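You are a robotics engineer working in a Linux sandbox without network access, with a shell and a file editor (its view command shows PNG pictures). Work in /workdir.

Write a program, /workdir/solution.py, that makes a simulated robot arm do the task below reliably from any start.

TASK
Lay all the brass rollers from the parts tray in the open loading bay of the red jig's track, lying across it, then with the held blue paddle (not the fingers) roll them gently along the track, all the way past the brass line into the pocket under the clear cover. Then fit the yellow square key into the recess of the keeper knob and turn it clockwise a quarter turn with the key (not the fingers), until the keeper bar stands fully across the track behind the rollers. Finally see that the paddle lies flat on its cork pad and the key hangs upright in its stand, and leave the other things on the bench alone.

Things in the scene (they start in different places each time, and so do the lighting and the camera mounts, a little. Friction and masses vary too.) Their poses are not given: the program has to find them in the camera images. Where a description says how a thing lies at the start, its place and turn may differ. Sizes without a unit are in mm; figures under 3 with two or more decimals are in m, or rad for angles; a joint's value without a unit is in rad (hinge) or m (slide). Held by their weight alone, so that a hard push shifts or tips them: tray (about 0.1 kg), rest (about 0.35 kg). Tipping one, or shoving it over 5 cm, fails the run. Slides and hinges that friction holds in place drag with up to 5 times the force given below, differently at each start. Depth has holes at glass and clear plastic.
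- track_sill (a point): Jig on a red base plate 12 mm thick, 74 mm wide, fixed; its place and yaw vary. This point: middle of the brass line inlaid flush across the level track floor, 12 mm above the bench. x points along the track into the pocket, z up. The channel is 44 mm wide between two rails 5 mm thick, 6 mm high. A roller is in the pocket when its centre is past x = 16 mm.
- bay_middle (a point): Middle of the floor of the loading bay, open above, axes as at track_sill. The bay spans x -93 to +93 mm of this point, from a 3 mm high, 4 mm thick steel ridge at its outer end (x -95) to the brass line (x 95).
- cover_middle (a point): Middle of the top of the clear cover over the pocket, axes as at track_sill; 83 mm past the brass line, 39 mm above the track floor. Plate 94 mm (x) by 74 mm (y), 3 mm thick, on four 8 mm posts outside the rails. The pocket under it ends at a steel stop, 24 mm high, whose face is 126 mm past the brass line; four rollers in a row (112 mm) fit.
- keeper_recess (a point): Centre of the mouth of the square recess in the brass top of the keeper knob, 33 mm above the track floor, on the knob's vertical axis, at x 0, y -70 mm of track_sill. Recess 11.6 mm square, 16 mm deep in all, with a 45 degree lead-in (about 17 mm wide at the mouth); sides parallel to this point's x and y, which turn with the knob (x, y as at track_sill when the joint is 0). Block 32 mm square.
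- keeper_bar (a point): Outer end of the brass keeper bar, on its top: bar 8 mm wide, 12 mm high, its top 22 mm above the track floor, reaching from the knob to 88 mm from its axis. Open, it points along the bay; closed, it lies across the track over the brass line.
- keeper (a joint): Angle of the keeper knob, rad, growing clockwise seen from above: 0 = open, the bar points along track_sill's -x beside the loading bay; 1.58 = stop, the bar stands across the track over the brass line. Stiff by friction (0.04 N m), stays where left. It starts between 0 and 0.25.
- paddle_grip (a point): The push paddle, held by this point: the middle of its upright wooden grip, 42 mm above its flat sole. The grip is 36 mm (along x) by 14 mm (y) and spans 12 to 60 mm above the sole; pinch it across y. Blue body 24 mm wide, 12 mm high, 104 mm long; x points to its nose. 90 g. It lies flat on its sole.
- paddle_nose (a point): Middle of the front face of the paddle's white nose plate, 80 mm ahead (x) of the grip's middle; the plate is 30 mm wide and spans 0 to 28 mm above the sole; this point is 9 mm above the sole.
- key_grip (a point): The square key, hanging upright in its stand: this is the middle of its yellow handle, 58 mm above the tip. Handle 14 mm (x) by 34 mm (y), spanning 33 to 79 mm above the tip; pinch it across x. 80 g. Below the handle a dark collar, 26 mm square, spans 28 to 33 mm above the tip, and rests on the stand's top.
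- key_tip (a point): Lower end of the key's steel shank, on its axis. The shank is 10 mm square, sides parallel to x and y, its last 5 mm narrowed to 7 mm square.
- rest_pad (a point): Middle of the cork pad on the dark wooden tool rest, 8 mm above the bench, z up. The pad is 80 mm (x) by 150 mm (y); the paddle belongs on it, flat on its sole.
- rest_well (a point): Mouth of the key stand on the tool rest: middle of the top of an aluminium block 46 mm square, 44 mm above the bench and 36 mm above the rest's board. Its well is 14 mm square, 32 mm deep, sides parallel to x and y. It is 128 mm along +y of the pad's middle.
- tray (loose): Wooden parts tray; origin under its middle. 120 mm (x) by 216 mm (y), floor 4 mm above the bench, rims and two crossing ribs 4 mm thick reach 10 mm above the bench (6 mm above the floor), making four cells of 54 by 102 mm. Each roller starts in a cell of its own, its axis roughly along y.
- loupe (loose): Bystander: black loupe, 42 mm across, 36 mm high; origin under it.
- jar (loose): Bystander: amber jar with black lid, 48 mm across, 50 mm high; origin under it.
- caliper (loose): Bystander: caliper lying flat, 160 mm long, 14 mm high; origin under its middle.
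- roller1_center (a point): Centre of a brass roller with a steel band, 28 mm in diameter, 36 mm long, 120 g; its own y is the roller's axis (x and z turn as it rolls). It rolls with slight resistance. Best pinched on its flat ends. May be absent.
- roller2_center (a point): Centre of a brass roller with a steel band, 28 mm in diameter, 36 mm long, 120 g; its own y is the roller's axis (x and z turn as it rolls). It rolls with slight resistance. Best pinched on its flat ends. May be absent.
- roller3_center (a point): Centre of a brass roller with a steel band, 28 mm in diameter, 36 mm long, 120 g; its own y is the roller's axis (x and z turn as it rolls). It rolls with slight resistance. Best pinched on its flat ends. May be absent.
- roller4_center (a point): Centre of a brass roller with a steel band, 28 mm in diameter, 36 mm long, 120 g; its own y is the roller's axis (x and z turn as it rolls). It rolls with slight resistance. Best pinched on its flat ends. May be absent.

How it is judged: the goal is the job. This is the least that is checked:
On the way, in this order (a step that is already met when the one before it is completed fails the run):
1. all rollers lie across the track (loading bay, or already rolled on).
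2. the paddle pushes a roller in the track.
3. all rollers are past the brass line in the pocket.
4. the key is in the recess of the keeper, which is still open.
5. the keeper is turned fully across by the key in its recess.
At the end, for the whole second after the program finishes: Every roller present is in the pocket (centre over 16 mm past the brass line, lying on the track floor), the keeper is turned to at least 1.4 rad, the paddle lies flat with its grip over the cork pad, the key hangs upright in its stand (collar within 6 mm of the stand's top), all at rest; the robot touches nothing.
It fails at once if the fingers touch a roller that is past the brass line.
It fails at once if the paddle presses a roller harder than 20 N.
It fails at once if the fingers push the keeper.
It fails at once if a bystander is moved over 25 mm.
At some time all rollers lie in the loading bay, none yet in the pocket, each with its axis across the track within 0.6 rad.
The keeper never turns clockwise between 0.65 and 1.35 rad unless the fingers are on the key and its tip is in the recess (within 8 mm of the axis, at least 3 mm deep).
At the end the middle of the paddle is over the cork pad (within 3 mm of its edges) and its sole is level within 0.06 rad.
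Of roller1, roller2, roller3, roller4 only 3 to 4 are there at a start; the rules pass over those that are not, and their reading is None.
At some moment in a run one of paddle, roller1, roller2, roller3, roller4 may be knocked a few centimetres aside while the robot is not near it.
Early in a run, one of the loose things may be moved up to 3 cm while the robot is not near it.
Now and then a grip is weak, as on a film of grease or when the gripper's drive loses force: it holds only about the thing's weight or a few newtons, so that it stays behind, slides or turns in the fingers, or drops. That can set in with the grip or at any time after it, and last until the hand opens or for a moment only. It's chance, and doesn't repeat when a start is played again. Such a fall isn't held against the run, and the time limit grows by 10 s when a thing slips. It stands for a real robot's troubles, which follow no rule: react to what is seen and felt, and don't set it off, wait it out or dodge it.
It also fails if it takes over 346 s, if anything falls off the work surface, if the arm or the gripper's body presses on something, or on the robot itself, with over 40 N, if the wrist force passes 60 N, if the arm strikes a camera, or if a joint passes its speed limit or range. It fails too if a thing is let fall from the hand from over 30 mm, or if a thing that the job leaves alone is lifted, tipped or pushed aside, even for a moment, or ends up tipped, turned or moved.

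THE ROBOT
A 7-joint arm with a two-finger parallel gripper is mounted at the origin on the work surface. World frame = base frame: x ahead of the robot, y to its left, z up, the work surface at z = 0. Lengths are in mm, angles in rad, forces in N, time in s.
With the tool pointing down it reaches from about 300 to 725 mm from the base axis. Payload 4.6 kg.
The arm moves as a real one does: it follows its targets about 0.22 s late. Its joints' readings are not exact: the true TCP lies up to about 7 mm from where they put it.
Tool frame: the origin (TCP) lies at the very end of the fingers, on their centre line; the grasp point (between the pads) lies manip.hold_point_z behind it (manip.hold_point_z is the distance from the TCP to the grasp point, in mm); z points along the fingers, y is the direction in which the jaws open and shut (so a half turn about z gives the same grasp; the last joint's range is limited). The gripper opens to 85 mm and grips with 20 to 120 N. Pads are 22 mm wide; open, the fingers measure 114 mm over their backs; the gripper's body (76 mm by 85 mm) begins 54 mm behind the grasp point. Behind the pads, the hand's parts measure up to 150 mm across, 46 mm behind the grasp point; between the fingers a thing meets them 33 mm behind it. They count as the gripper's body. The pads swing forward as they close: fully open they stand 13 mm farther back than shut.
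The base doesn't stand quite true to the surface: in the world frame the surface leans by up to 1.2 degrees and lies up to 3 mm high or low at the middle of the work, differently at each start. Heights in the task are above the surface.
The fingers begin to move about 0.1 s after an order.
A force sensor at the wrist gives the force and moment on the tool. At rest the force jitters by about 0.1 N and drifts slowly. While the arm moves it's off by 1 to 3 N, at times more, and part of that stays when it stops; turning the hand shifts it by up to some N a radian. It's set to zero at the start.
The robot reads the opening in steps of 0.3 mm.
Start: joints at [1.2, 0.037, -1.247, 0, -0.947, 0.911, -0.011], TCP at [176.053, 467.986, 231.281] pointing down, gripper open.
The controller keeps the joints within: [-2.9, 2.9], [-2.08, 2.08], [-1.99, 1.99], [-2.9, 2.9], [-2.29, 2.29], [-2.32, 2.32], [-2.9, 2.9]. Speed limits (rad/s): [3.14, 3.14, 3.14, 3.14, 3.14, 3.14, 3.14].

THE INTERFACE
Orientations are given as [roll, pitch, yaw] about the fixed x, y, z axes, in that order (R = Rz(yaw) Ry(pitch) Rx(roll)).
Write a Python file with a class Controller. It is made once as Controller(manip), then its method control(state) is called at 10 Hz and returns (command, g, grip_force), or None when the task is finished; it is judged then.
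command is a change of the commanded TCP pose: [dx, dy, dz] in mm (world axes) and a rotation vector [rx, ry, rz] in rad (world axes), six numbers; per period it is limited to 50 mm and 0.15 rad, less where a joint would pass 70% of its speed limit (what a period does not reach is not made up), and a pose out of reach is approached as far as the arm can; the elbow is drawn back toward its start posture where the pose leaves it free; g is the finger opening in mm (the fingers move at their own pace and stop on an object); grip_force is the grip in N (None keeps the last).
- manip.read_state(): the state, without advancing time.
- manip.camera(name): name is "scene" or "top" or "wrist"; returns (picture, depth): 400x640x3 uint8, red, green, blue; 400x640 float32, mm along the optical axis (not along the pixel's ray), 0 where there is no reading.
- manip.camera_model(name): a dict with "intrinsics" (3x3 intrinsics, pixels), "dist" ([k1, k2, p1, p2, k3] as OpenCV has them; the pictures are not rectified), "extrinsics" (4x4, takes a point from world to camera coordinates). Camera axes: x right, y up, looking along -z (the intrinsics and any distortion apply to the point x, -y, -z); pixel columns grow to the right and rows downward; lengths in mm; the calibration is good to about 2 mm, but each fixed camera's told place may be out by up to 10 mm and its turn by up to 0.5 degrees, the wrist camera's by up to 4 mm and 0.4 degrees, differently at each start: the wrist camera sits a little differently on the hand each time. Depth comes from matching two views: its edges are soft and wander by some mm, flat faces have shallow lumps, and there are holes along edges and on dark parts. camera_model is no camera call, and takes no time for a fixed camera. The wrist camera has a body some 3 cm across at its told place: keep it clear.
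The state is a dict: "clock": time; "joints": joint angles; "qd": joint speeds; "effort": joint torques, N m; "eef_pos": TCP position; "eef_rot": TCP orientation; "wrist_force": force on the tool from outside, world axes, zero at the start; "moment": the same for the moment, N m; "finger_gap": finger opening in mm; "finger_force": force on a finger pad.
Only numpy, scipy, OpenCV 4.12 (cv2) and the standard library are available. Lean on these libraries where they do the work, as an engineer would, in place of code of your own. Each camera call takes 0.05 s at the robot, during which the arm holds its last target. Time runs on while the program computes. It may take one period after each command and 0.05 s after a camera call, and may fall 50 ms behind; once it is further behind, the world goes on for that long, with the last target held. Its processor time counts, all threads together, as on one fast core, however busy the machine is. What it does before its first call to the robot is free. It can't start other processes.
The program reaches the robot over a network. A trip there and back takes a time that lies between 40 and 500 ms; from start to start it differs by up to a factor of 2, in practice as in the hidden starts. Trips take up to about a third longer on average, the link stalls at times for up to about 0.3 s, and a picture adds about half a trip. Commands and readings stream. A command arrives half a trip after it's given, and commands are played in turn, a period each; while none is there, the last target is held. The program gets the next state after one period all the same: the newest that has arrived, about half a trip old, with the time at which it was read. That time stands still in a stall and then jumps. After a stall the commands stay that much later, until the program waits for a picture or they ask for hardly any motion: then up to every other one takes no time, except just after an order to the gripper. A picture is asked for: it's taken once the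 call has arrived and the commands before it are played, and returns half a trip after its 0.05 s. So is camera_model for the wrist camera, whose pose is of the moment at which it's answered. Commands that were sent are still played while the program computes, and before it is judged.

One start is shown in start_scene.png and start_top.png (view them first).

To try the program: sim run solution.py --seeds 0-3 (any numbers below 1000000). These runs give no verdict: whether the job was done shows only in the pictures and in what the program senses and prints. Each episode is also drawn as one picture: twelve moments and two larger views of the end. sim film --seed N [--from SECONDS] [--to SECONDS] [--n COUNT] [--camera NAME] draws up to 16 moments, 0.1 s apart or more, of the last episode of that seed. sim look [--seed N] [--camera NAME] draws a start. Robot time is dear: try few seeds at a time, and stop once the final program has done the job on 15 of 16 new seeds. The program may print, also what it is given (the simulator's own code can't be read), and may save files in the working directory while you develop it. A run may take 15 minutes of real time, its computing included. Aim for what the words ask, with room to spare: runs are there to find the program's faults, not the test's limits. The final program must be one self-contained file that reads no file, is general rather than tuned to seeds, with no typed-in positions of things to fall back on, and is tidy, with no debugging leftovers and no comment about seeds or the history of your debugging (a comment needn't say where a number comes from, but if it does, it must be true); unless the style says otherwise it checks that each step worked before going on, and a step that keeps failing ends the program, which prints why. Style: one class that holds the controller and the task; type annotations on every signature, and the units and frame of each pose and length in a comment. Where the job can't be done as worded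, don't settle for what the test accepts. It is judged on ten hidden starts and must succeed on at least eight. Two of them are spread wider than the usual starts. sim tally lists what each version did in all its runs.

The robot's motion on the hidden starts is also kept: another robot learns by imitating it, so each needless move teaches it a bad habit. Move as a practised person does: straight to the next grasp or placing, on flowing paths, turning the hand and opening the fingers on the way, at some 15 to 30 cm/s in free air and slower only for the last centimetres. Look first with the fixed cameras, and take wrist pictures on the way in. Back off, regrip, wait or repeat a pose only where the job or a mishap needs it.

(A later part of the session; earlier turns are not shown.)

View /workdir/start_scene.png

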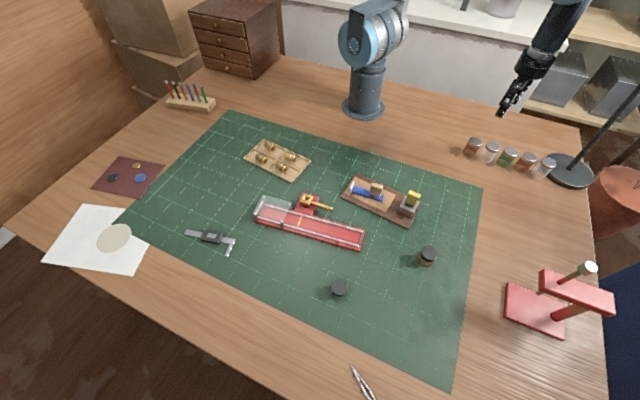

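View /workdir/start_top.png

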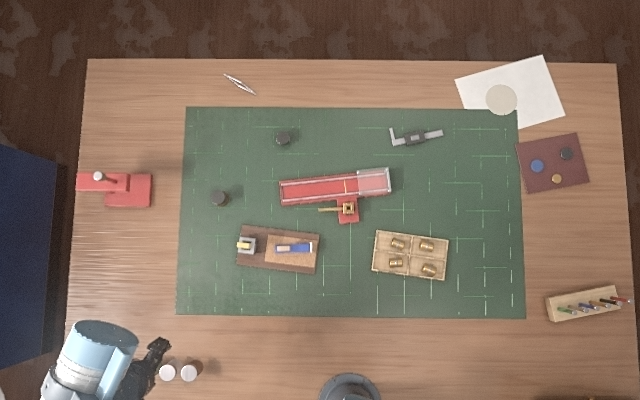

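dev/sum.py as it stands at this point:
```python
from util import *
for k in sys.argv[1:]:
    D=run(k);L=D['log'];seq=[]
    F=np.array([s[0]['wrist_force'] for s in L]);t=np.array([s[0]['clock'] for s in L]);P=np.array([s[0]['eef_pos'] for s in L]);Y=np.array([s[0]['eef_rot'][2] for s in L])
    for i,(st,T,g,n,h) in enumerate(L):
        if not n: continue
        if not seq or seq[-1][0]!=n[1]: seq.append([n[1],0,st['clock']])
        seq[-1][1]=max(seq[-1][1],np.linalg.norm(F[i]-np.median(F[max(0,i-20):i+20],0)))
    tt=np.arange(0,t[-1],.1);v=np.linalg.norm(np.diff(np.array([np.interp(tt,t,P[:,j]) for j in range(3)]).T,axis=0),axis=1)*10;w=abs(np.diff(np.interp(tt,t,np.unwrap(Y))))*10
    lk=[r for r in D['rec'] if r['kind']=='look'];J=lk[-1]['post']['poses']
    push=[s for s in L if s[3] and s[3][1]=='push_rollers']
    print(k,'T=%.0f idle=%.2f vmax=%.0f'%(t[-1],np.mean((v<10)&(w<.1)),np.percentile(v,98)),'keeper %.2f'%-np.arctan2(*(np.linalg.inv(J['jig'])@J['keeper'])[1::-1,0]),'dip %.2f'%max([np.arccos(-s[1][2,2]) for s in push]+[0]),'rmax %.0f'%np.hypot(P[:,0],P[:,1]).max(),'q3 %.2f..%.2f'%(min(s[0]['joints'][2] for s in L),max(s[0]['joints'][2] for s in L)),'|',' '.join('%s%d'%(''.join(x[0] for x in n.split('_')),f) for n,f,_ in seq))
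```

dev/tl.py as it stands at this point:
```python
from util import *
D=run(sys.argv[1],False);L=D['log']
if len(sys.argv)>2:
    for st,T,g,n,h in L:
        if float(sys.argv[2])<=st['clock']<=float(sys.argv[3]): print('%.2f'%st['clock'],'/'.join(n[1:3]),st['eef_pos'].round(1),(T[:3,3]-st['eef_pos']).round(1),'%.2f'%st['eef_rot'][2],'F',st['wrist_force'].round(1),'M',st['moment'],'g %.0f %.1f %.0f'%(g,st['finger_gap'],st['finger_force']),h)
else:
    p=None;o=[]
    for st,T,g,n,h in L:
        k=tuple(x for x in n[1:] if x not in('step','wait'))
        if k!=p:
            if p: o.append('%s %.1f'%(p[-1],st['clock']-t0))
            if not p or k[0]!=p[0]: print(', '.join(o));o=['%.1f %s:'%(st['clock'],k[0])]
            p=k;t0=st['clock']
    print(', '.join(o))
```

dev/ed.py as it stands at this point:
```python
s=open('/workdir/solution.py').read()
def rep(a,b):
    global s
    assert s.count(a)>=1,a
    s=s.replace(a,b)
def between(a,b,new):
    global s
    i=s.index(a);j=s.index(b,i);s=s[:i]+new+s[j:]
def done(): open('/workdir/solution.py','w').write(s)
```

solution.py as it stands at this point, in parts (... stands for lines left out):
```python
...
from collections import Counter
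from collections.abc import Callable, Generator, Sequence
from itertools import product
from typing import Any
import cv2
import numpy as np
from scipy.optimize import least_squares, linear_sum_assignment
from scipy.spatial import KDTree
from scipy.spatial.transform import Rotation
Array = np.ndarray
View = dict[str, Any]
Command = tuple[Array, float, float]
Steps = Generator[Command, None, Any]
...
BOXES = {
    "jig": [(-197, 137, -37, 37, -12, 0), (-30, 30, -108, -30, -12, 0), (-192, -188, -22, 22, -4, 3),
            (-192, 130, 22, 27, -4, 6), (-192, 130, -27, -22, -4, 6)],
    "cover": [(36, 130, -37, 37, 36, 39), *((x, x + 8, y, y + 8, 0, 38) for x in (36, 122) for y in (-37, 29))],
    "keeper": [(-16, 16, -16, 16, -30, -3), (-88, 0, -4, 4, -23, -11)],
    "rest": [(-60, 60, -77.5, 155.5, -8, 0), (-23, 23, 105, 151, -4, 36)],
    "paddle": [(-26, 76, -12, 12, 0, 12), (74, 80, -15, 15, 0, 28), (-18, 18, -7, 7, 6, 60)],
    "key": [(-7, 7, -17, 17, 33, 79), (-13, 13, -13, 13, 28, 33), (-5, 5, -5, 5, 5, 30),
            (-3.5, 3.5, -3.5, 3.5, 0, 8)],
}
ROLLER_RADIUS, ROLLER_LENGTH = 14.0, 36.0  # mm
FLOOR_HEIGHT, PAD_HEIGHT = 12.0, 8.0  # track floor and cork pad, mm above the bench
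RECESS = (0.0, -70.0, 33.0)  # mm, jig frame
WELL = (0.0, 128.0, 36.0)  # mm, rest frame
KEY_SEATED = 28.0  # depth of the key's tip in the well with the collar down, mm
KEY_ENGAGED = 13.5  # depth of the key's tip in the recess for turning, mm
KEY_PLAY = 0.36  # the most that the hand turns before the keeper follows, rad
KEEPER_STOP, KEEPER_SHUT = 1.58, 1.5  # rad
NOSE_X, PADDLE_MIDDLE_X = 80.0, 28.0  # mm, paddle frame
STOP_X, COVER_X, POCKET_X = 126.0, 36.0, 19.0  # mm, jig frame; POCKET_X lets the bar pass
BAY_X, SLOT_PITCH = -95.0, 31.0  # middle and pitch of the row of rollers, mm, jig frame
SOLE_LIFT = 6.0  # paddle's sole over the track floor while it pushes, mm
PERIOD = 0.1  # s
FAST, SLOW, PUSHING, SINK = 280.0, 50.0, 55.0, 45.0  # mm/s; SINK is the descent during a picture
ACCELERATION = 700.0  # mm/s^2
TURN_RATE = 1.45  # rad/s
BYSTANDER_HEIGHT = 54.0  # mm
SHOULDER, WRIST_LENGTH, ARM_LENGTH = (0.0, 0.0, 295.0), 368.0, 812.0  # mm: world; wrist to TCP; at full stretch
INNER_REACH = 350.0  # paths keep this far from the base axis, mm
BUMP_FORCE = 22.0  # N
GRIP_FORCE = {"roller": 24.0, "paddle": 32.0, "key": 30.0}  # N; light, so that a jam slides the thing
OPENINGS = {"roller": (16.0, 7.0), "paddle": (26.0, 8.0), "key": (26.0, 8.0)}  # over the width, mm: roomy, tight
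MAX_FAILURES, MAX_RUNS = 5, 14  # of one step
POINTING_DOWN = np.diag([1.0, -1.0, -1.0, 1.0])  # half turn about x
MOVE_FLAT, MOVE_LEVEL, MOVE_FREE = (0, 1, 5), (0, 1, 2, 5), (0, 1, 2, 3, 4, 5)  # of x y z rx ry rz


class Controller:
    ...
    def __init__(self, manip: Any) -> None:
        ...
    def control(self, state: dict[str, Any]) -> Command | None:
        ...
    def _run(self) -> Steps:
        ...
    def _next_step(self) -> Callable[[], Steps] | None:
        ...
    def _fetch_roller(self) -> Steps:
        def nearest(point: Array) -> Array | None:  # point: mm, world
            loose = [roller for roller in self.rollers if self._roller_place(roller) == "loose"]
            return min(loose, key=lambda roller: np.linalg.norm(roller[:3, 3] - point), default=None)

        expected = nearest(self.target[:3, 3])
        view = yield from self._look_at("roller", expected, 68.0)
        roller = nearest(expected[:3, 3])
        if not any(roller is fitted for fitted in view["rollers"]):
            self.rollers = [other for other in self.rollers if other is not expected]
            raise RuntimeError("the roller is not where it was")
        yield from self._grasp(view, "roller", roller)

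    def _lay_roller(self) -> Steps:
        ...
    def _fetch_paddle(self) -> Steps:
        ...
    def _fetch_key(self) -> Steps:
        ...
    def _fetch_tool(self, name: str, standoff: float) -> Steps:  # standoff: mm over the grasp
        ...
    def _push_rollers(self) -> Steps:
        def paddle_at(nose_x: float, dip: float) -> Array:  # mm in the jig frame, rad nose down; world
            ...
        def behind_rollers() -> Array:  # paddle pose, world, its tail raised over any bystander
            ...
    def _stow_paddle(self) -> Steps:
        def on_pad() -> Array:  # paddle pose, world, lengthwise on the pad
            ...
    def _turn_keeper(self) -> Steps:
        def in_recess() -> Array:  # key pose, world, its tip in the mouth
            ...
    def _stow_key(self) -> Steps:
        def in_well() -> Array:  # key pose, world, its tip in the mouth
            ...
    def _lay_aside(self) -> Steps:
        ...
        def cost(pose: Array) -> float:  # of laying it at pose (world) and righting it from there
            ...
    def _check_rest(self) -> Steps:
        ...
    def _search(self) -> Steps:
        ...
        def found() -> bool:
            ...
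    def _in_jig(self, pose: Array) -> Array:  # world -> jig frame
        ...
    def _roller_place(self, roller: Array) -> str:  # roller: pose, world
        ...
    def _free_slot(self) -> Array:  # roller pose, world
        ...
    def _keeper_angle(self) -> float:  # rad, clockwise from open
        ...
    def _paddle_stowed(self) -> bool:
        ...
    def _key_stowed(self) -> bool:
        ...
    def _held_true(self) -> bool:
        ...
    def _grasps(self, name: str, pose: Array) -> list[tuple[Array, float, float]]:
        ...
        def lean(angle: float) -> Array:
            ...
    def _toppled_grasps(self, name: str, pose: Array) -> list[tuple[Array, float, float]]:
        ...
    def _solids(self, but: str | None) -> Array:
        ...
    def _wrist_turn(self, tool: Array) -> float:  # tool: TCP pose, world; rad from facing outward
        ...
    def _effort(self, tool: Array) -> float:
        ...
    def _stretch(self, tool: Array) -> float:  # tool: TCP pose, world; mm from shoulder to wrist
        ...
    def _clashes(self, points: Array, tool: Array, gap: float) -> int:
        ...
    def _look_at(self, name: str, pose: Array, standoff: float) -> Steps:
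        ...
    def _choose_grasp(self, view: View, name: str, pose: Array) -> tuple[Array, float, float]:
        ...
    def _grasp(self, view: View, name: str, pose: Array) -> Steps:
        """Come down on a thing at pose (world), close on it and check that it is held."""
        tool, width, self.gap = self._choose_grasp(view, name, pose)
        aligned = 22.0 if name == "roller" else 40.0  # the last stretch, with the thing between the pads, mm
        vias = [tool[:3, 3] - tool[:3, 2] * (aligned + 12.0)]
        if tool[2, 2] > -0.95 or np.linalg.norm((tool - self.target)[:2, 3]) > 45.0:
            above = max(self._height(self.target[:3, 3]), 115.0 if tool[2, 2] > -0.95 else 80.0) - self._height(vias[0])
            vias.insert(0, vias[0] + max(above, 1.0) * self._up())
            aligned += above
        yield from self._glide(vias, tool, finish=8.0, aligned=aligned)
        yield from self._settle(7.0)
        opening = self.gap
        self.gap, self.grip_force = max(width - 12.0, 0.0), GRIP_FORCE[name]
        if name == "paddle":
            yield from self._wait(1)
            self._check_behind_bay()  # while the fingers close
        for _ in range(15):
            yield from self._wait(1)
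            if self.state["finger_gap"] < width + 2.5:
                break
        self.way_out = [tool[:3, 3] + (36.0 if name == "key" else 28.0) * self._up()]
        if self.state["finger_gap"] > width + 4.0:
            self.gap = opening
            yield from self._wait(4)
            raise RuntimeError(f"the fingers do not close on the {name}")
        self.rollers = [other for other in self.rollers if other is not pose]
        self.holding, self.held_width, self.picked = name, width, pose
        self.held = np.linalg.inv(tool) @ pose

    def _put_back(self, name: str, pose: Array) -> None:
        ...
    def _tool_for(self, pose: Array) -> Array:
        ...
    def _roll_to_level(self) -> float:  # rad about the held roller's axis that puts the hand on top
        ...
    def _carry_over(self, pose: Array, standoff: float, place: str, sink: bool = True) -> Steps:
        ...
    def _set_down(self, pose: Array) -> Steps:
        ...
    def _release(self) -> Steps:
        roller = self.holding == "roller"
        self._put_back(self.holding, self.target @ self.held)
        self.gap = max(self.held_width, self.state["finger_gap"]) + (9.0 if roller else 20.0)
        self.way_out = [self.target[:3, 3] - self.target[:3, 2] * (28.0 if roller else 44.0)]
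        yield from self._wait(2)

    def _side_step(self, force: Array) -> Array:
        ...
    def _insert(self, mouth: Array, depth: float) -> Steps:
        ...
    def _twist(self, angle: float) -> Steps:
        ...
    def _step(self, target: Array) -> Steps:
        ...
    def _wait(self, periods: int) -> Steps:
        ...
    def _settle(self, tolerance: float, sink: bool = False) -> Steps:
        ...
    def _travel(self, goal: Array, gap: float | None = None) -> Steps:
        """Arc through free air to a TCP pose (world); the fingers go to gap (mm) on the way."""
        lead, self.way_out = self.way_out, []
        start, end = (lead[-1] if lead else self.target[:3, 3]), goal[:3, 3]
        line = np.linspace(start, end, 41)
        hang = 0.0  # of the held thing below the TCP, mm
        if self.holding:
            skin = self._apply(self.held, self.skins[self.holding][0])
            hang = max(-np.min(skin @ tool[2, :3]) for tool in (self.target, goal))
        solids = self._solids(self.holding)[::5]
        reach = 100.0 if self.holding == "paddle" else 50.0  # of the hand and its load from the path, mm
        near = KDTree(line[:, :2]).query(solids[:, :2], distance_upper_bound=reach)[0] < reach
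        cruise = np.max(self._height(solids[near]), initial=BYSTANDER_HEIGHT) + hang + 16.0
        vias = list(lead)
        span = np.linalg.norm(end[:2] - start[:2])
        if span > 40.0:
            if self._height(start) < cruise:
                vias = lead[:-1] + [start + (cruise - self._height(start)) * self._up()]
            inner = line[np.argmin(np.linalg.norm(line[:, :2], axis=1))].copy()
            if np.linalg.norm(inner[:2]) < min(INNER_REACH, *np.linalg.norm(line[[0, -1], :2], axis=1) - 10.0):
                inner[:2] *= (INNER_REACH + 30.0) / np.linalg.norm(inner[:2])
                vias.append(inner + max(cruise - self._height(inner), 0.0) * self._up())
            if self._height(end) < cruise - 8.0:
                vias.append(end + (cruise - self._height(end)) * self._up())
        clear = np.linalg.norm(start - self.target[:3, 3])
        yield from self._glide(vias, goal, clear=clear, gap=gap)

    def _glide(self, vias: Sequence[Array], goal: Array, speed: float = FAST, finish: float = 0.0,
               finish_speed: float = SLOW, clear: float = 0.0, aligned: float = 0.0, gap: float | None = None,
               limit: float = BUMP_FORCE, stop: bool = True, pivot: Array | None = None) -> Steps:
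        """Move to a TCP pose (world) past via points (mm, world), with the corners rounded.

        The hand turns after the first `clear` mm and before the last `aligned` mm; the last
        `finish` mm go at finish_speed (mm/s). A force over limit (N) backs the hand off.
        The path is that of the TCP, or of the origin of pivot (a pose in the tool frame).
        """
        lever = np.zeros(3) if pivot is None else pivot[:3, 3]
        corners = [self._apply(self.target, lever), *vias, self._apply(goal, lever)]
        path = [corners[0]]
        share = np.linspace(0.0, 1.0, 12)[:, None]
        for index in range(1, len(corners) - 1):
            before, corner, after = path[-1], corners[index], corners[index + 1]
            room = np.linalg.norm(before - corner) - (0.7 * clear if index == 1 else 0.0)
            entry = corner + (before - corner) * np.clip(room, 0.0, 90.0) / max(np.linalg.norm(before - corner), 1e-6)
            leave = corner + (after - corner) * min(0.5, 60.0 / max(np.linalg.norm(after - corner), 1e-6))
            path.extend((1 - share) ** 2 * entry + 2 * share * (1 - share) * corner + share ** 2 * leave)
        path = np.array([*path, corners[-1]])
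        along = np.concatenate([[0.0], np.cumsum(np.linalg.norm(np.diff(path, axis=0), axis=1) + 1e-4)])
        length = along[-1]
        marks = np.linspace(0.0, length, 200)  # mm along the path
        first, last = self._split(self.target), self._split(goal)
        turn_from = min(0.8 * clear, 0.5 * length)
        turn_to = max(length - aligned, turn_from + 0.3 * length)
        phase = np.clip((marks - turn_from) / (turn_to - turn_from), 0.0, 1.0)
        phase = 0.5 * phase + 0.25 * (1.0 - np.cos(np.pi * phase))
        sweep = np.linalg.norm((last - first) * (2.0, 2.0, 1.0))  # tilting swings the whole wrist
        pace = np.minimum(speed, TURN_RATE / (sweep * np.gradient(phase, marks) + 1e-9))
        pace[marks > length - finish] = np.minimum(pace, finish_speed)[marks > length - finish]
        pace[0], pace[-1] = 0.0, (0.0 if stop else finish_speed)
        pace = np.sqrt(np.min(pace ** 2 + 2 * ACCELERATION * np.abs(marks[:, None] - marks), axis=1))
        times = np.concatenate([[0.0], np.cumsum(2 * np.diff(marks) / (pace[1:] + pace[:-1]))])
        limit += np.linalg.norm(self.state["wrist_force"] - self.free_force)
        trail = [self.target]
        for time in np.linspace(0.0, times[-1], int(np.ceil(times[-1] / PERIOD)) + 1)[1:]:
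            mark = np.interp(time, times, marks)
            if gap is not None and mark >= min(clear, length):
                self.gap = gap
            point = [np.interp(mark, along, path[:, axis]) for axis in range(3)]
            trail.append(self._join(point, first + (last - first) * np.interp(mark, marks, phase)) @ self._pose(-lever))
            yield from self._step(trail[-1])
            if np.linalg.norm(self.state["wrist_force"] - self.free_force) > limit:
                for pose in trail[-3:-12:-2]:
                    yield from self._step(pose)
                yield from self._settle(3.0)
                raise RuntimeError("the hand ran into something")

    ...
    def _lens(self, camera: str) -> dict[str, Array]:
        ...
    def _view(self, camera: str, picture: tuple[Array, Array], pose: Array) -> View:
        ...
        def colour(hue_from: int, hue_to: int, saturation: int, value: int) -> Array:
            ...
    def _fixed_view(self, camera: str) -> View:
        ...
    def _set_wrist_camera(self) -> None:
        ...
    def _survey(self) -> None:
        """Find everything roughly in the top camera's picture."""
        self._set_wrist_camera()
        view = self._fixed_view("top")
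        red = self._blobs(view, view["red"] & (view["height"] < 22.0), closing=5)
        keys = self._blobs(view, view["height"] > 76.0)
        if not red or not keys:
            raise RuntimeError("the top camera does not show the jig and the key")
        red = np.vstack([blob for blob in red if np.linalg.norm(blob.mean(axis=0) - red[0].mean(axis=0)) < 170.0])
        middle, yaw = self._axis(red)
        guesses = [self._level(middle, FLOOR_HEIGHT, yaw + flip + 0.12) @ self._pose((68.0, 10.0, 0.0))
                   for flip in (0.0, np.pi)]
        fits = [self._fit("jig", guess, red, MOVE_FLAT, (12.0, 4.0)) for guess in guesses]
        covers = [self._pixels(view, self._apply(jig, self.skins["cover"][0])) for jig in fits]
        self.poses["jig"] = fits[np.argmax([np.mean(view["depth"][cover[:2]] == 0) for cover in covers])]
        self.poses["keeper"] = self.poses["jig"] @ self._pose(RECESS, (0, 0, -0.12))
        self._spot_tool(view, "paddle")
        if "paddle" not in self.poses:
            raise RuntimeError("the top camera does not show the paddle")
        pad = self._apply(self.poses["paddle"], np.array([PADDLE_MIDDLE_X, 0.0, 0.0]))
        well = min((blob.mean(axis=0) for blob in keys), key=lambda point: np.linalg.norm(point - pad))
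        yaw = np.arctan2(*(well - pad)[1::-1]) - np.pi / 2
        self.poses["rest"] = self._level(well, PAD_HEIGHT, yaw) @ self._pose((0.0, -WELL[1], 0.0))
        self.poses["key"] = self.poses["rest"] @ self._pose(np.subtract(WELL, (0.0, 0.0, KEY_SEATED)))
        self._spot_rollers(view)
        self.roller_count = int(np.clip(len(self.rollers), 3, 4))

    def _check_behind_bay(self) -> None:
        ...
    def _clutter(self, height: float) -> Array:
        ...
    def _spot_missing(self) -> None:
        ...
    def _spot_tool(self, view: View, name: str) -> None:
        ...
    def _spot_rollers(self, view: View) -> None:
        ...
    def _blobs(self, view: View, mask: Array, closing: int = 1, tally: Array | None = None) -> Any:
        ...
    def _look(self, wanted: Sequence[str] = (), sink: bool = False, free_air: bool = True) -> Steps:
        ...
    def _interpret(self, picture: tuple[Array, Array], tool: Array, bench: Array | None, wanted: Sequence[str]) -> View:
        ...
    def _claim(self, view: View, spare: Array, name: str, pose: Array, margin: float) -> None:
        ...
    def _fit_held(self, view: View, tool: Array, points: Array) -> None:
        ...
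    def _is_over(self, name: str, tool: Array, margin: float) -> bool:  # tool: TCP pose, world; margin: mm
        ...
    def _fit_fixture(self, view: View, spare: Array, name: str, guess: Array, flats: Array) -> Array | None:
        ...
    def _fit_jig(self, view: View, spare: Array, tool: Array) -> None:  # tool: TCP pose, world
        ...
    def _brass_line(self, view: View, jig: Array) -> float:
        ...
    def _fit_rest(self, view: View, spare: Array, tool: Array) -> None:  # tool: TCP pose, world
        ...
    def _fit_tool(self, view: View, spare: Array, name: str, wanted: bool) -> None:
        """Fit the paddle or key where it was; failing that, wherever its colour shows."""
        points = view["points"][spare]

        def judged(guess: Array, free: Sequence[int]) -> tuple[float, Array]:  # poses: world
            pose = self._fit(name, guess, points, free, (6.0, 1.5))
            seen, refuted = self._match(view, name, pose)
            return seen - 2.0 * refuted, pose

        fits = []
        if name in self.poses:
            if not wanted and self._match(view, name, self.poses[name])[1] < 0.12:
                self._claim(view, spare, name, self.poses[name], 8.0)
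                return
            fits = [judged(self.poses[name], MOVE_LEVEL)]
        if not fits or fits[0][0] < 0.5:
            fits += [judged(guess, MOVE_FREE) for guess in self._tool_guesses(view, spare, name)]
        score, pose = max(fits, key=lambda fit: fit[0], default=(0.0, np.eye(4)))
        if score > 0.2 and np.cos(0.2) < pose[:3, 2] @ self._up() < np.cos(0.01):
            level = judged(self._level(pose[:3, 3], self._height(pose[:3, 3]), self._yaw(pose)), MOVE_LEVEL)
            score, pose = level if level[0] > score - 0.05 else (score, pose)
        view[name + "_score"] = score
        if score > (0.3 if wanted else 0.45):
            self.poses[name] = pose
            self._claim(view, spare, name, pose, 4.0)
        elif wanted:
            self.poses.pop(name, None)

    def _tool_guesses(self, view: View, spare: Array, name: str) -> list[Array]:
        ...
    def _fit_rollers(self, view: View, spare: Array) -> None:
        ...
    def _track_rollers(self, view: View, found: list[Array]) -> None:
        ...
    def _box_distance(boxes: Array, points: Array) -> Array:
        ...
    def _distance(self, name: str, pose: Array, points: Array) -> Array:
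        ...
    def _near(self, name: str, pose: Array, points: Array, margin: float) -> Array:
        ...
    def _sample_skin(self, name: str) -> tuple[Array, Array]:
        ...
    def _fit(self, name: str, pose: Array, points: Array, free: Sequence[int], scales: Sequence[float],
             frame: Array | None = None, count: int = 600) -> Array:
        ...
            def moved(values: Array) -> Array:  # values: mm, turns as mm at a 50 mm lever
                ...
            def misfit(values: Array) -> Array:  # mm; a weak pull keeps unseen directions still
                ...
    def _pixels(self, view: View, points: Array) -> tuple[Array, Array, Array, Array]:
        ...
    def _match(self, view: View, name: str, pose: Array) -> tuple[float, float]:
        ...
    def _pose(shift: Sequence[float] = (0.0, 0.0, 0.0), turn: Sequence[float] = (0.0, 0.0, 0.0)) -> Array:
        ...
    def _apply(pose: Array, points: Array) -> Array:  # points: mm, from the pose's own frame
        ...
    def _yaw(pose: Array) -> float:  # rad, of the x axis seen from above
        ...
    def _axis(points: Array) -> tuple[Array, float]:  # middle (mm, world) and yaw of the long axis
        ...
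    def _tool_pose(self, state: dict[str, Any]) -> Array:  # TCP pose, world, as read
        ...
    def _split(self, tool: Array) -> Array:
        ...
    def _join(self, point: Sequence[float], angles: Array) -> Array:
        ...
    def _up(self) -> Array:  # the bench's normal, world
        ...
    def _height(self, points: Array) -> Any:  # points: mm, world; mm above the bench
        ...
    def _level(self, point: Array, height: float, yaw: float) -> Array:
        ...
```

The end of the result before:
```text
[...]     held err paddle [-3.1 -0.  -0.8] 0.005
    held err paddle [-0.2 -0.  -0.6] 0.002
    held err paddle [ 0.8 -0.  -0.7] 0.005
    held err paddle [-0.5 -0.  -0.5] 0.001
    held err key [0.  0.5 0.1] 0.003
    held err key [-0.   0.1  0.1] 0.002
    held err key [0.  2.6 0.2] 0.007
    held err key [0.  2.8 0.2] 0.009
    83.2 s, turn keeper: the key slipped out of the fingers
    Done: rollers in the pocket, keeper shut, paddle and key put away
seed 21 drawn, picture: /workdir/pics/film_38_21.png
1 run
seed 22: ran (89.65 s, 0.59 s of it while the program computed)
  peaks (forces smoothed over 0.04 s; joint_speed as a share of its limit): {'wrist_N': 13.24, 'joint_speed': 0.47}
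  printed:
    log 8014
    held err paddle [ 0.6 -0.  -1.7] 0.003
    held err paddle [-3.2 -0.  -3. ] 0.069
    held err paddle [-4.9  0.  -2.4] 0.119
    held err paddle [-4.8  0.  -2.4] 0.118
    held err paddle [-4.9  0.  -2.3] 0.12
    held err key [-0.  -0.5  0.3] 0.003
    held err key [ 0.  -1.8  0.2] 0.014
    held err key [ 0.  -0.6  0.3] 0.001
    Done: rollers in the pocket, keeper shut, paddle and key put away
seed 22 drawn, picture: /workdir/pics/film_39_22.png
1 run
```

```bash
cd /workdir; python3 dev/sum.py 6419 8014; python3 dev/tl.py 6419 80.5 84 | cut -c1-170; python3 dev/rep.py 8014:10,11,12,13,14 6419:-8,-7,-6,-5 -o
```

View /workdir/pics/m.png

```text
6419 T=99 idle=0.20 vmax=274 keeper 1.60 dip 0.57 rmax 771 q3 -1.68..-0.37 | fr1 lr13 fr1 lr13 fr2 lr13 fp2 pr3 sp2 fp1 pr9 sp2 fk2 tk11 sk1 fk1 tk7 sk1 fp1 sp6 fk1 tk8 fk1 tk9 sk9 cr1
8014 T=88 idle=0.26 vmax=272 keeper 1.61 dip 0.38 rmax 718 q3 -1.79..-0.67 | fr2 lr12 fr1 lr11 fr1 lr13 fr2 lr13 fp1 pr4 sp1 fp1 pr13 sp1 fk1 tk8 sk5 cr1
80.54 fetch_key/fetch_tool [506.4 -77.6 133.9] [ -0.5   5.7 -17.5] -1.57 F [-1.  -1.   0.4] M [ 0.06 -0.04  0.02] g 40 40.0 0 None
80.66 fetch_key/fetch_tool [505.7 -73.9 131.4] [  0.6   3.  -15.2] -1.57 F [-1.4 -1.4  0.5] M [ 0.05 -0.03  0.01] g 40 40.0 0 None
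81.09 fetch_key/fetch_tool [505.8 -71.9 117.7] [ 0.6  0.7 -8.9] -1.57 F [-1.2 -1.3  0. ] M [ 0.05 -0.04  0.  ] g 40 40.0 0 None
81.15 fetch_key/fetch_tool [505.9 -71.9 117.3] [  0.4  -0.5 -20. ] -1.57 F [-1.2 -1.7  0.3] M [ 0.05 -0.04  0.01] g 40 40.0 0 None
81.29 fetch_key/fetch_tool [506.2 -70.6 116.7] [ -0.   -3.2 -31.8] -1.57 F [-1.1 -1.8  0.3] M [ 0.01 -0.03  0.01] g 40 40.0 0 None
81.39 fetch_key/fetch_tool [506.3 -69.8 114.4] [ -0.3  -4.8 -36.4] -1.58 F [-1.2 -0.9  1. ] M [ 0.07 -0.04  0.  ] g 40 40.0 0 None
81.48 fetch_key/fetch_tool [506.3 -71.3 109.4] [ -0.3  -3.8 -35.8] -1.59 F [-1.3 -1.3  1. ] M [ 0.07 -0.04 -0.  ] g 40 40.0 0 None
81.58 fetch_key/fetch_tool [506.4 -72.8 100.7] [ -0.4  -2.7 -29.9] -1.60 F [-0.9 -1.9  0.4] M [ 0.09 -0.04 -0.  ] g 40 40.0 0 None
81.67 fetch_key/fetch_tool [506.3 -73.   91.6] [ -0.3  -2.4 -20.7] -1.61 F [-1.7 -1.5 -0.3] M [ 0.1  -0.03  0.  ] g 40 40.0 0 None
81.78 fetch_key/fetch_tool [506.1 -73.5  82.8] [ -0.1  -1.9 -11.9] -1.61 F [-1.8 -2.  -0.3] M [ 0.1  -0.04  0.  ] g 40 40.0 0 None
81.88 fetch_key/fetch_tool [506.1 -74.4  77.1] [-0.1 -1.1 -6.3] -1.61 F [-1.4 -1.5  0.2] M [ 0.11 -0.05  0.01] g 2 40.0 0 None
81.98 fetch_key/fetch_tool [506.1 -74.9  73.7] [-0.1 -0.6 -2.9] -1.61 F [-1.1 -1.6  0.3] M [ 0.1  -0.04  0.01] g 2 40.0 0 None
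82.09 fetch_key/fetch_tool [506.1 -75.1  72.1] [-0.1 -0.4 -1.3] -1.61 F [-1.3 -1.4  0.2] M [ 0.1  -0.04  0.  ] g 2 40.0 0 None
82.19 fetch_key/fetch_tool [506.1 -75.2  71.5] [-0.1 -0.3 -0.7] -1.61 F [-1.  -1.7  0.1] M [ 0.11 -0.05  0.  ] g 2 34.2 0 None
82.28 fetch_key/fetch_tool [506.1 -75.2  71.3] [-0.1 -0.2 -0.5] -1.61 F [-1.1 -1.5  0.2] M [ 0.11 -0.03 -0.01] g 2 21.6 0 None
82.38 turn_keeper/carry_over [506.2 -75.3  71.2] [-0.2 -0.1  3. ] -1.61 F [-2.6 -0.3  8.2] M [ 0.21  0.3  -0.05] g 2 13.6 34 key
82.47 turn_keeper/carry_over [506.2 -75.3  71.2] [-0.1  0.  13.2] -1.61 F [-2.9 -0.3  7.4] M [ 0.22  0.32 -0.06] g 2 13.6 34 key
82.59 turn_keeper/carry_over [506.2 -75.3  71.1] [ 0.9  0.9 30.1] -1.61 F [-1.6 -1.3  1.5] M [ 0.11  0.06 -0.03] g 2 13.9 13 key
82.67 turn_keeper/carry_over [506.2 -75.3  71.1] [14.1 11.4 42.9] -1.61 F [-1.3 -1.4  0.4] M [ 0.13 -0.01  0.  ] g 2 13.9 3 key
82.78 turn_keeper/carry_over [506.  -75.3  72.7] [27.9 22.2 44.8] -1.61 F [-1.2 -1.4 -0.5] M [ 0.12 -0.07  0.01] g 2 13.9 3 key
82.89 turn_keeper/carry_over [506.1 -75.2  80.9] [39.5 31.3 38. ] -1.61 F [-1.9 -1.   0.3] M [ 0.1  -0.04  0.  ] g 2 13.9 2 key
82.99 turn_keeper/carry_over [508.5 -74.   93.5] [47.9 38.5 25.8] -1.59 F [-2.8 -2.   0.7] M [ 0.06  0.06 -0.01] g 2 13.9 2 key
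83.09 turn_keeper/carry_over [516.1 -68.4 105.5] [50.6 41.  14. ] -1.51 F [-1.  -2.   0.5] M [ 0.08 -0.    0.01] g 2 11.5 0 key
83.17 fetch_key/fetch_tool [525.2 -61.3 112.1] [39.  32.   7.9] -1.42 F [-0.6 -1.6  0.5] M [ 0.09 -0.04  0.  ] g 40 2.1 0 None
83.28 fetch_key/fetch_tool [537.4 -51.5 116.8] [19.1 16.6  4.9] -1.28 F [ 0.4 -1.3  1.1] M [ 0.1  -0.04  0.02] g 40 1.9 0 None
83.38 fetch_key/fetch_tool [547.5 -43.4 118.7] [-1.7  0.8  5.3] -1.16 F [-0.2 -0.6  0.4] M [ 0.08 -0.03  0.02] g 40 1.9 0 None
83.39 fetch_key/fetch_tool [549.3 -42.  119. ] [-12.9  -7.6   7.1] -1.14 F [-0.7 -1.1  0.2] M [ 0.08 -0.03  0.02] g 40 1.9 0 None
83.58 fetch_key/fetch_tool [560.8 -32.2 120.3] [-33.8 -24.2   7.8] -0.98 F [-0.1 -1.5  0.1] M [ 0.13 -0.07  0.03] g 40 20.3 0 None
83.65 fetch_key/fetch_tool [560.4 -32.5 121.2] [-44.2 -31.8   9.3] -0.98 F [ 0.6 -0.8  0. ] M [ 0.1  -0.06  0.03] g 40 31.5 0 None
83.79 fetch_key/fetch_tool [553.  -37.7 123.3] [-44.4 -32.1   8.8] -1.05 F [-0.5 -1.4 -0.2] M [ 0.1  -0.03  0.03] g 40 40.0 0 None
83.88 fetch_key/fetch_tool [545.6 -43.2 125.1] [-39.6 -28.5   7.6] -1.14 F [ 0.3 -2.  -0.3] M [ 0.06 -0.03  0.01] g 40 40.0 0 None
83.97 fetch_key/fetch_tool [537.6 -49.2 126.9] [-31.5 -22.5   1.2] -1.25 F [-0.4 -0.1 -0.2] M [ 0.06 -0.03  0.02] g 40 40.0 0 None
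8014 10 49.1 stow_paddle cpu 0.05 knob [613.17  11.66  45.63] [ -0. -70.] 0.16 bbbb {} held [-2.97  0.    2.7 ] -0.325
8014 11 52.7 fetch_paddle cpu 0.04 knob [613.19  11.48  47.66] [ -0. -70.] 0.16 bbbb {'paddle_score': 0.76}   
8014 12 58.2 push_rollers cpu 0.07 knob [612.11  11.34  47.78] [  0. -70.] 0.16 bbbb {} held [ 1.77 -0.    2.62] -0.031
8014 13 63.5 push_rollers cpu 0.07 knob [610.71  11.63  47.43] [  0. -70.] 0.172 pppp {} held [ 0.09 -0.   -0.03] -0.032
8014 14 66.9 stow_paddle cpu 0.04 knob [610.8   11.85  47.33] [ -0. -70.] 0.172 pppp {} held [-0.1   0.   -0.04] -0.03
6419 -8 74.6 fetch_paddle cpu 0.11 knob [635.14  25.92  51.01] [ -0. -70.] 0.045 ppp {'paddle_score': 0.76}   
6419 -7 77.8 stow_paddle cpu 0.05 knob [635.1   25.91  51.15] [  0. -70.] 0.045 ppp {} held [-0.46  0.    0.84] 0.0
6419 -6 80.9 fetch_key cpu 0.04 knob [635.08  25.82  51.52] [  0. -70.] 0.045 ppp {'key_score': 0.65}   
6419 -5 84.8 fetch_key cpu 0.05 knob [635.07  25.82  51.52] [  0. -70.] 0.045 ppp {'key_score': 0.65}
```

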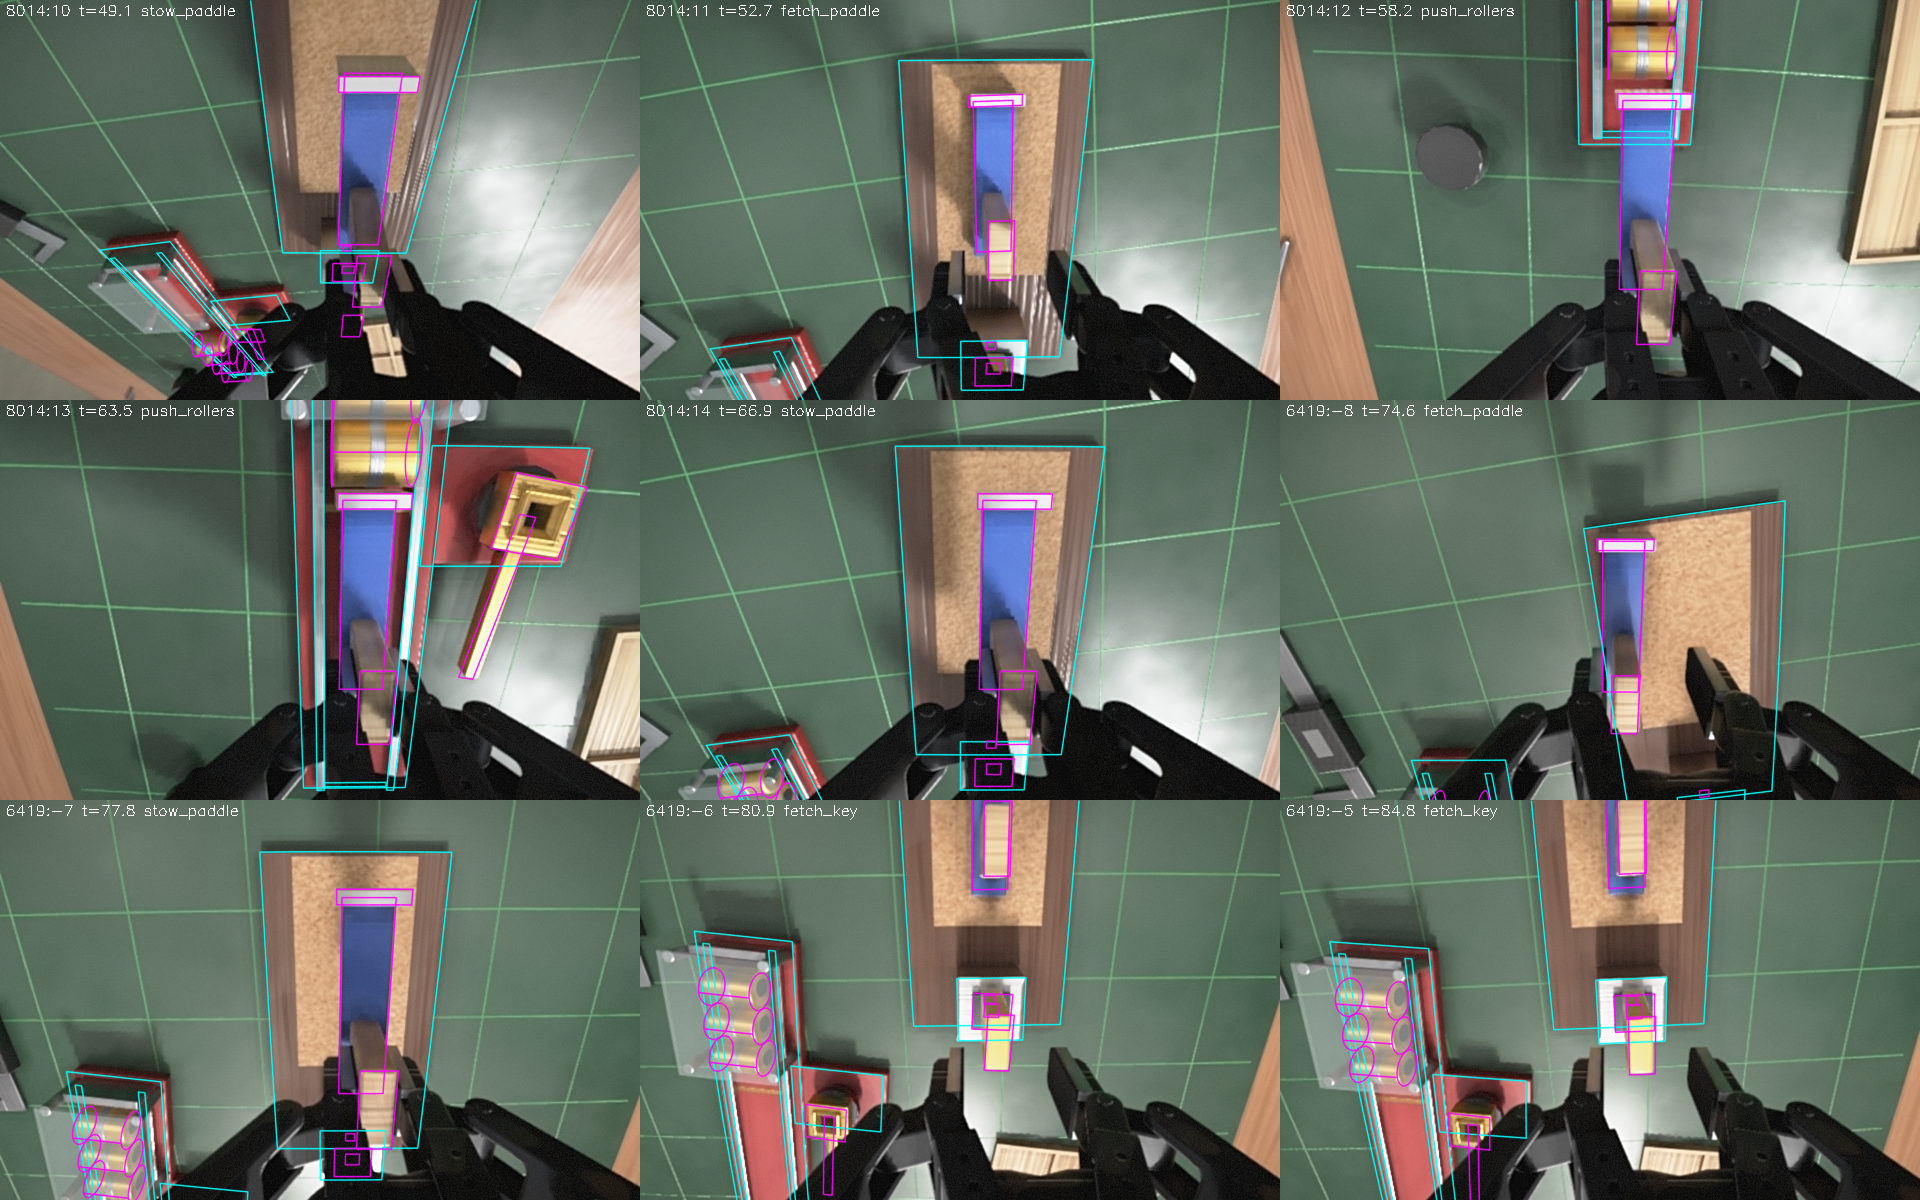

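```bash
cd /workdir; python3 dev/tl.py 8014 53.5 58.5 | cut -c1-170 | awk 'NR%2==0'; python3 dev/tl.py 8014 46 49.5 | cut -c1-170| awk 'NR%3==0'
```

```text
53.67 fetch_paddle/fetch_tool [ 480.4 -211.3   57.4] [  0.1   2.6 -21.3] -1.67 F [1.2 1.5 0.8] M [-0.09 -0.04  0.06] g 40 40.0 0 None
53.87 fetch_paddle/fetch_tool [ 480.4 -209.5   43.6] [ 0.1  0.8 -7.5] -1.67 F [1.6 1.6 0.2] M [-0.08 -0.04  0.08] g 40 40.0 0 None
54.05 fetch_paddle/fetch_tool [ 480.5 -208.8   38. ] [-0.   0.1 -1.9] -1.67 F [1.3 1.6 0.3] M [-0.07 -0.02  0.08] g 2 40.0 0 None
54.74 push_rollers/carry_over [ 480.7 -208.5   36.4] [-0.2  0.1 12.9] -1.67 F [2.  1.7 2. ] M [-0.01 -0.08  0.09] g 2 13.6 32 paddle
54.94 push_rollers/carry_over [ 480.7 -208.5   36.4] [ 0.4  2.4 52.2] -1.67 F [1.9 1.7 1.7] M [-0.01 -0.09  0.08] g 2 13.6 32 paddle
55.11 push_rollers/carry_over [ 480.6 -208.4   37.3] [ 8.5 23.1 99.6] -1.67 F [ 1.7  1.1 -1.7] M [-0.09 -0.04  0.07] g 2 13.6 27 paddle
55.33 push_rollers/carry_over [ 480.6 -208.    54.8] [27.7 70.4 94.1] -1.67 F [ 1.8  1.2 -2.4] M [-0.1  -0.02  0.08] g 2 13.6 34 paddle
55.53 push_rollers/carry_over [ 483.2 -202.8   95.2] [ 45.5 115.6  53.1] -1.66 F [0.5 1.4 1.1] M [-0.13 -0.01  0.08] g 2 13.6 34 paddle
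55.74 push_rollers/carry_over [ 493.3 -178.6  134.1] [ 55.8 141.7  13.5] -1.65 F [ 1.6  1.9 -0.8] M [-0.12 -0.01  0.08] g 2 13.6 34 paddle
55.90 push_rollers/carry_over [ 506.6 -145.2  145.7] [ 62.8 158.6   1.2] -1.64 F [ 1.3  1.7 -0.3] M [-0.08 -0.04  0.07] g 2 13.6 34 paddle
56.14 push_rollers/carry_over [529.8 -86.1 149.1] [ 60.  149.9  -2.9] -1.62 F [ 1.5  1.5 -2. ] M [-0.04 -0.04  0.06] g 2 13.6 34 paddle
56.34 push_rollers/carry_over [550.  -36.1 148.9] [ 60.2 150.2  -3.3] -1.61 F [ 1.9  0.9 -0.8] M [-0.04 -0.05  0.08] g 2 13.6 34 paddle
56.53 push_rollers/carry_over [569.4  12.  148.5] [ 61.1 152.5  -3.5] -1.59 F [ 1.8  0.7 -0.3] M [-0.01 -0.04  0.07] g 2 13.6 34 paddle
56.68 push_rollers/carry_over [584.7  49.6 148.1] [ 66.2 165.1  -5.5] -1.58 F [ 1.3  1.8 -2.3] M [-0.   -0.04  0.06] g 2 13.6 34 paddle
56.92 push_rollers/carry_over [609.3 110.4 147.5] [ 58.8 146.7 -21.5] -1.56 F [ 0.7  1.2 -0.3] M [ 0.02 -0.04  0.08] g 2 13.6 34 paddle
57.13 push_rollers/carry_over [630.7 162.9 147. ] [ 38.2  95.5 -47. ] -1.54 F [ 2.8  1.3 -1.4] M [ 0.04 -0.03  0.07] g 2 13.6 34 paddle
57.32 push_rollers/carry_over [649.6 209.  144. ] [ 19.3  49.3 -51.8] -1.53 F [ 2.4  0.9 -0.4] M [ 0.06 -0.04  0.07] g 2 13.6 34 paddle
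57.53 push_rollers/carry_over [664.8 248.9 125.2] [  4.1   9.4 -42. ] -1.52 F [ 1.4  1.8 -0.2] M [ 0.11 -0.07  0.07] g 2 13.6 34 paddle
57.73 push_rollers/glide [668.  256.9 106. ] [  0.8   1.2 -29.9] -1.51 F [ 1.7  2.2 -0.9] M [ 0.08 -0.04  0.07] g 2 13.6 34 paddle
46.17 stow_paddle/carry_over [667.  257.3  98.5] [ -46.  -112.8   61.3] -1.51 F [ 1.1  1.5 -1.7] M [ 0.1  -0.03  0.08] g 2 13.1 35 paddle
46.52 stow_paddle/carry_over [659.5 236.9 143.8] [ -69.3 -168.3   16.3] -1.52 F [ 1.7  2.3 -0.6] M [ 0.12 -0.05  0.08] g 2 13.1 35 paddle
46.83 stow_paddle/carry_over [632.6 167.6 161.1] [ -73.3 -174.9   -0.7] -1.55 F [ 1.4  2.  -0.7] M [ 0.01 -0.04  0.08] g 2 13.1 35 paddle
47.10 stow_paddle/carry_over [604.3  98.2 162.1] [ -75.7 -181.3   -1.5] -1.57 F [0.6 2.6 0.1] M [-0.06 -0.03  0.08] g 2 13.1 35 paddle
47.42 stow_paddle/carry_over [571.5  18.1 162. ] [ -73.7 -177.2   -2.9] -1.61 F [ 1.2  3.3 -0.6] M [-0.13 -0.03  0.07] g 2 13.1 35 paddle
47.66 stow_paddle/carry_over [547.3 -42.9 161.9] [ -67.1 -160.2  -36. ] -1.63 F [ 2.1  1.4 -0.5] M [-0.17 -0.03  0.08] g 2 13.1 35 paddle
48.02 stow_paddle/carry_over [ 509.2 -135.1  160.9] [-29.1 -68.1 -48.4] -1.67 F [ 2.5  1.9 -0.1] M [-0.25 -0.02  0.06] g 2 13.1 38 paddle
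48.27 stow_paddle/carry_over [ 487.  -188.5  146. ] [ -6.8 -14.7 -33.4] -1.68 F [ 1.3  0.6 -0.9] M [-0.37 -0.01  0.07] g 2 13.1 38 paddle
48.62 stow_paddle/carry_over [ 480.7 -202.   116.4] [-0.5 -1.2 -3.8] -1.69 F [ 1.2  1.6 -0.5] M [-0.31 -0.02  0.07] g 2 13.1 38 paddle
49.39 stow_paddle/set_down [ 480.5 -203.2  112.8] [ -0.2  -1.  -24.5] -1.69 F [ 1.4  1.6 -0.5] M [-0.31 -0.03  0.07] g 2 13.1 38 paddle
```

```bash
cd /workdir; python3 - <<'E'
import sys;sys.path.insert(0,'dev')
from ed import *
rep('"paddle": 32.0','"paddle": 42.0')
rep('''        view[name + "_score"] = score
''','')
between("        def nearest(point: Array)","        yield from self._grasp(view, \"roller\"",'''        def nearest(rollers: list[Array], point: Array) -> Array | None:  # poses and point (mm): world
            loose = [roller for roller in rollers if self._roller_place(roller) == "loose"]
            return min(loose, key=lambda roller: np.linalg.norm(roller[:3, 3] - point), default=None)

        expected = nearest(self.rollers, self.target[:3, 3])
        view = yield from self._look_at("roller", expected, 68.0)
        roller = nearest(view["rollers"], expected[:3, 3])
        if roller is None or np.linalg.norm((roller - expected)[:2, 3]) > 100.0:
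            self.rollers = [other for other in self.rollers if other is not expected]
            raise RuntimeError("the roller is not where it was")
''')
rep('''self._blobs(view, view["height"] > 76.0)''','''self._blobs(view, view["height"] > 60.0)''')
rep('''        well = min((blob.mean(axis=0) for blob in keys), key=lambda point: np.linalg.norm(point - pad))
''','''        key = max(keys, key=lambda blob: np.max(self._height(blob)) * (np.linalg.norm(blob[0] - pad) < 220.0))
        well = key.mean(axis=0)
''')
rep('''        self.roller_count = int(np.clip(''','''        # One roller's turn is unsure at this distance, but they all lie much the same way.
        yaw = np.angle(sum(np.exp(2j * self._yaw(roller)) for roller in self.rollers)) / 2
        self.rollers = [self._level(roller[:3, 3], self._height(roller[:3, 3]), yaw) for roller in self.rollers]
        self.roller_count = int(np.clip(''')
rep("(0.7 * clear if index == 1 else 0.0)","(clear if index == 1 else 0.0)")
rep('(36.0 if name == "key" else 28.0)','(42.0 if name == "key" else 22.0)')
rep("(28.0 if roller else 44.0)","(24.0 if roller else 40.0)")
between("        lead, self.way_out = self.way_out, []","        vias = list(lead)",'''        here, end, solids = self.target[:3, 3], goal[:3, 3], self._solids(self.holding)[::5]
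        lead, self.way_out = self.way_out, []
        hang = 0.0  # of the held thing below the TCP, mm
        if self.holding:
            skin = self._apply(self.held, self.skins[self.holding][0][::5])
            hang = max(-np.min(skin @ tool[2, :3]) for tool in (self.target, goal))
            load = self._apply(self.target, skin)
            beside = KDTree(load[:, :2]).query(solids[:, :2], distance_upper_bound=25.0)[0] < 25.0
            rise = np.max(solids[beside, 2], initial=-np.inf) - load[:, 2].min()  # to clear its neighbours, mm
            if rise > (lead[-1][2] - here[2] if lead else 0.0):
                lead = [here + rise * self._up()]
        start = lead[-1] if lead else here
        line = np.linspace(start, end, 41)
        reach = 100.0 if self.holding == "paddle" else 50.0  # of the hand and its load from the path, mm
        near = KDTree(line[:, :2]).query(solids[:, :2], distance_upper_bound=reach)[0] < reach
        cruise = np.max(self._height(solids[near]), initial=BYSTANDER_HEIGHT) + hang + 16.0
''')
done()
E
cat solution.py
```

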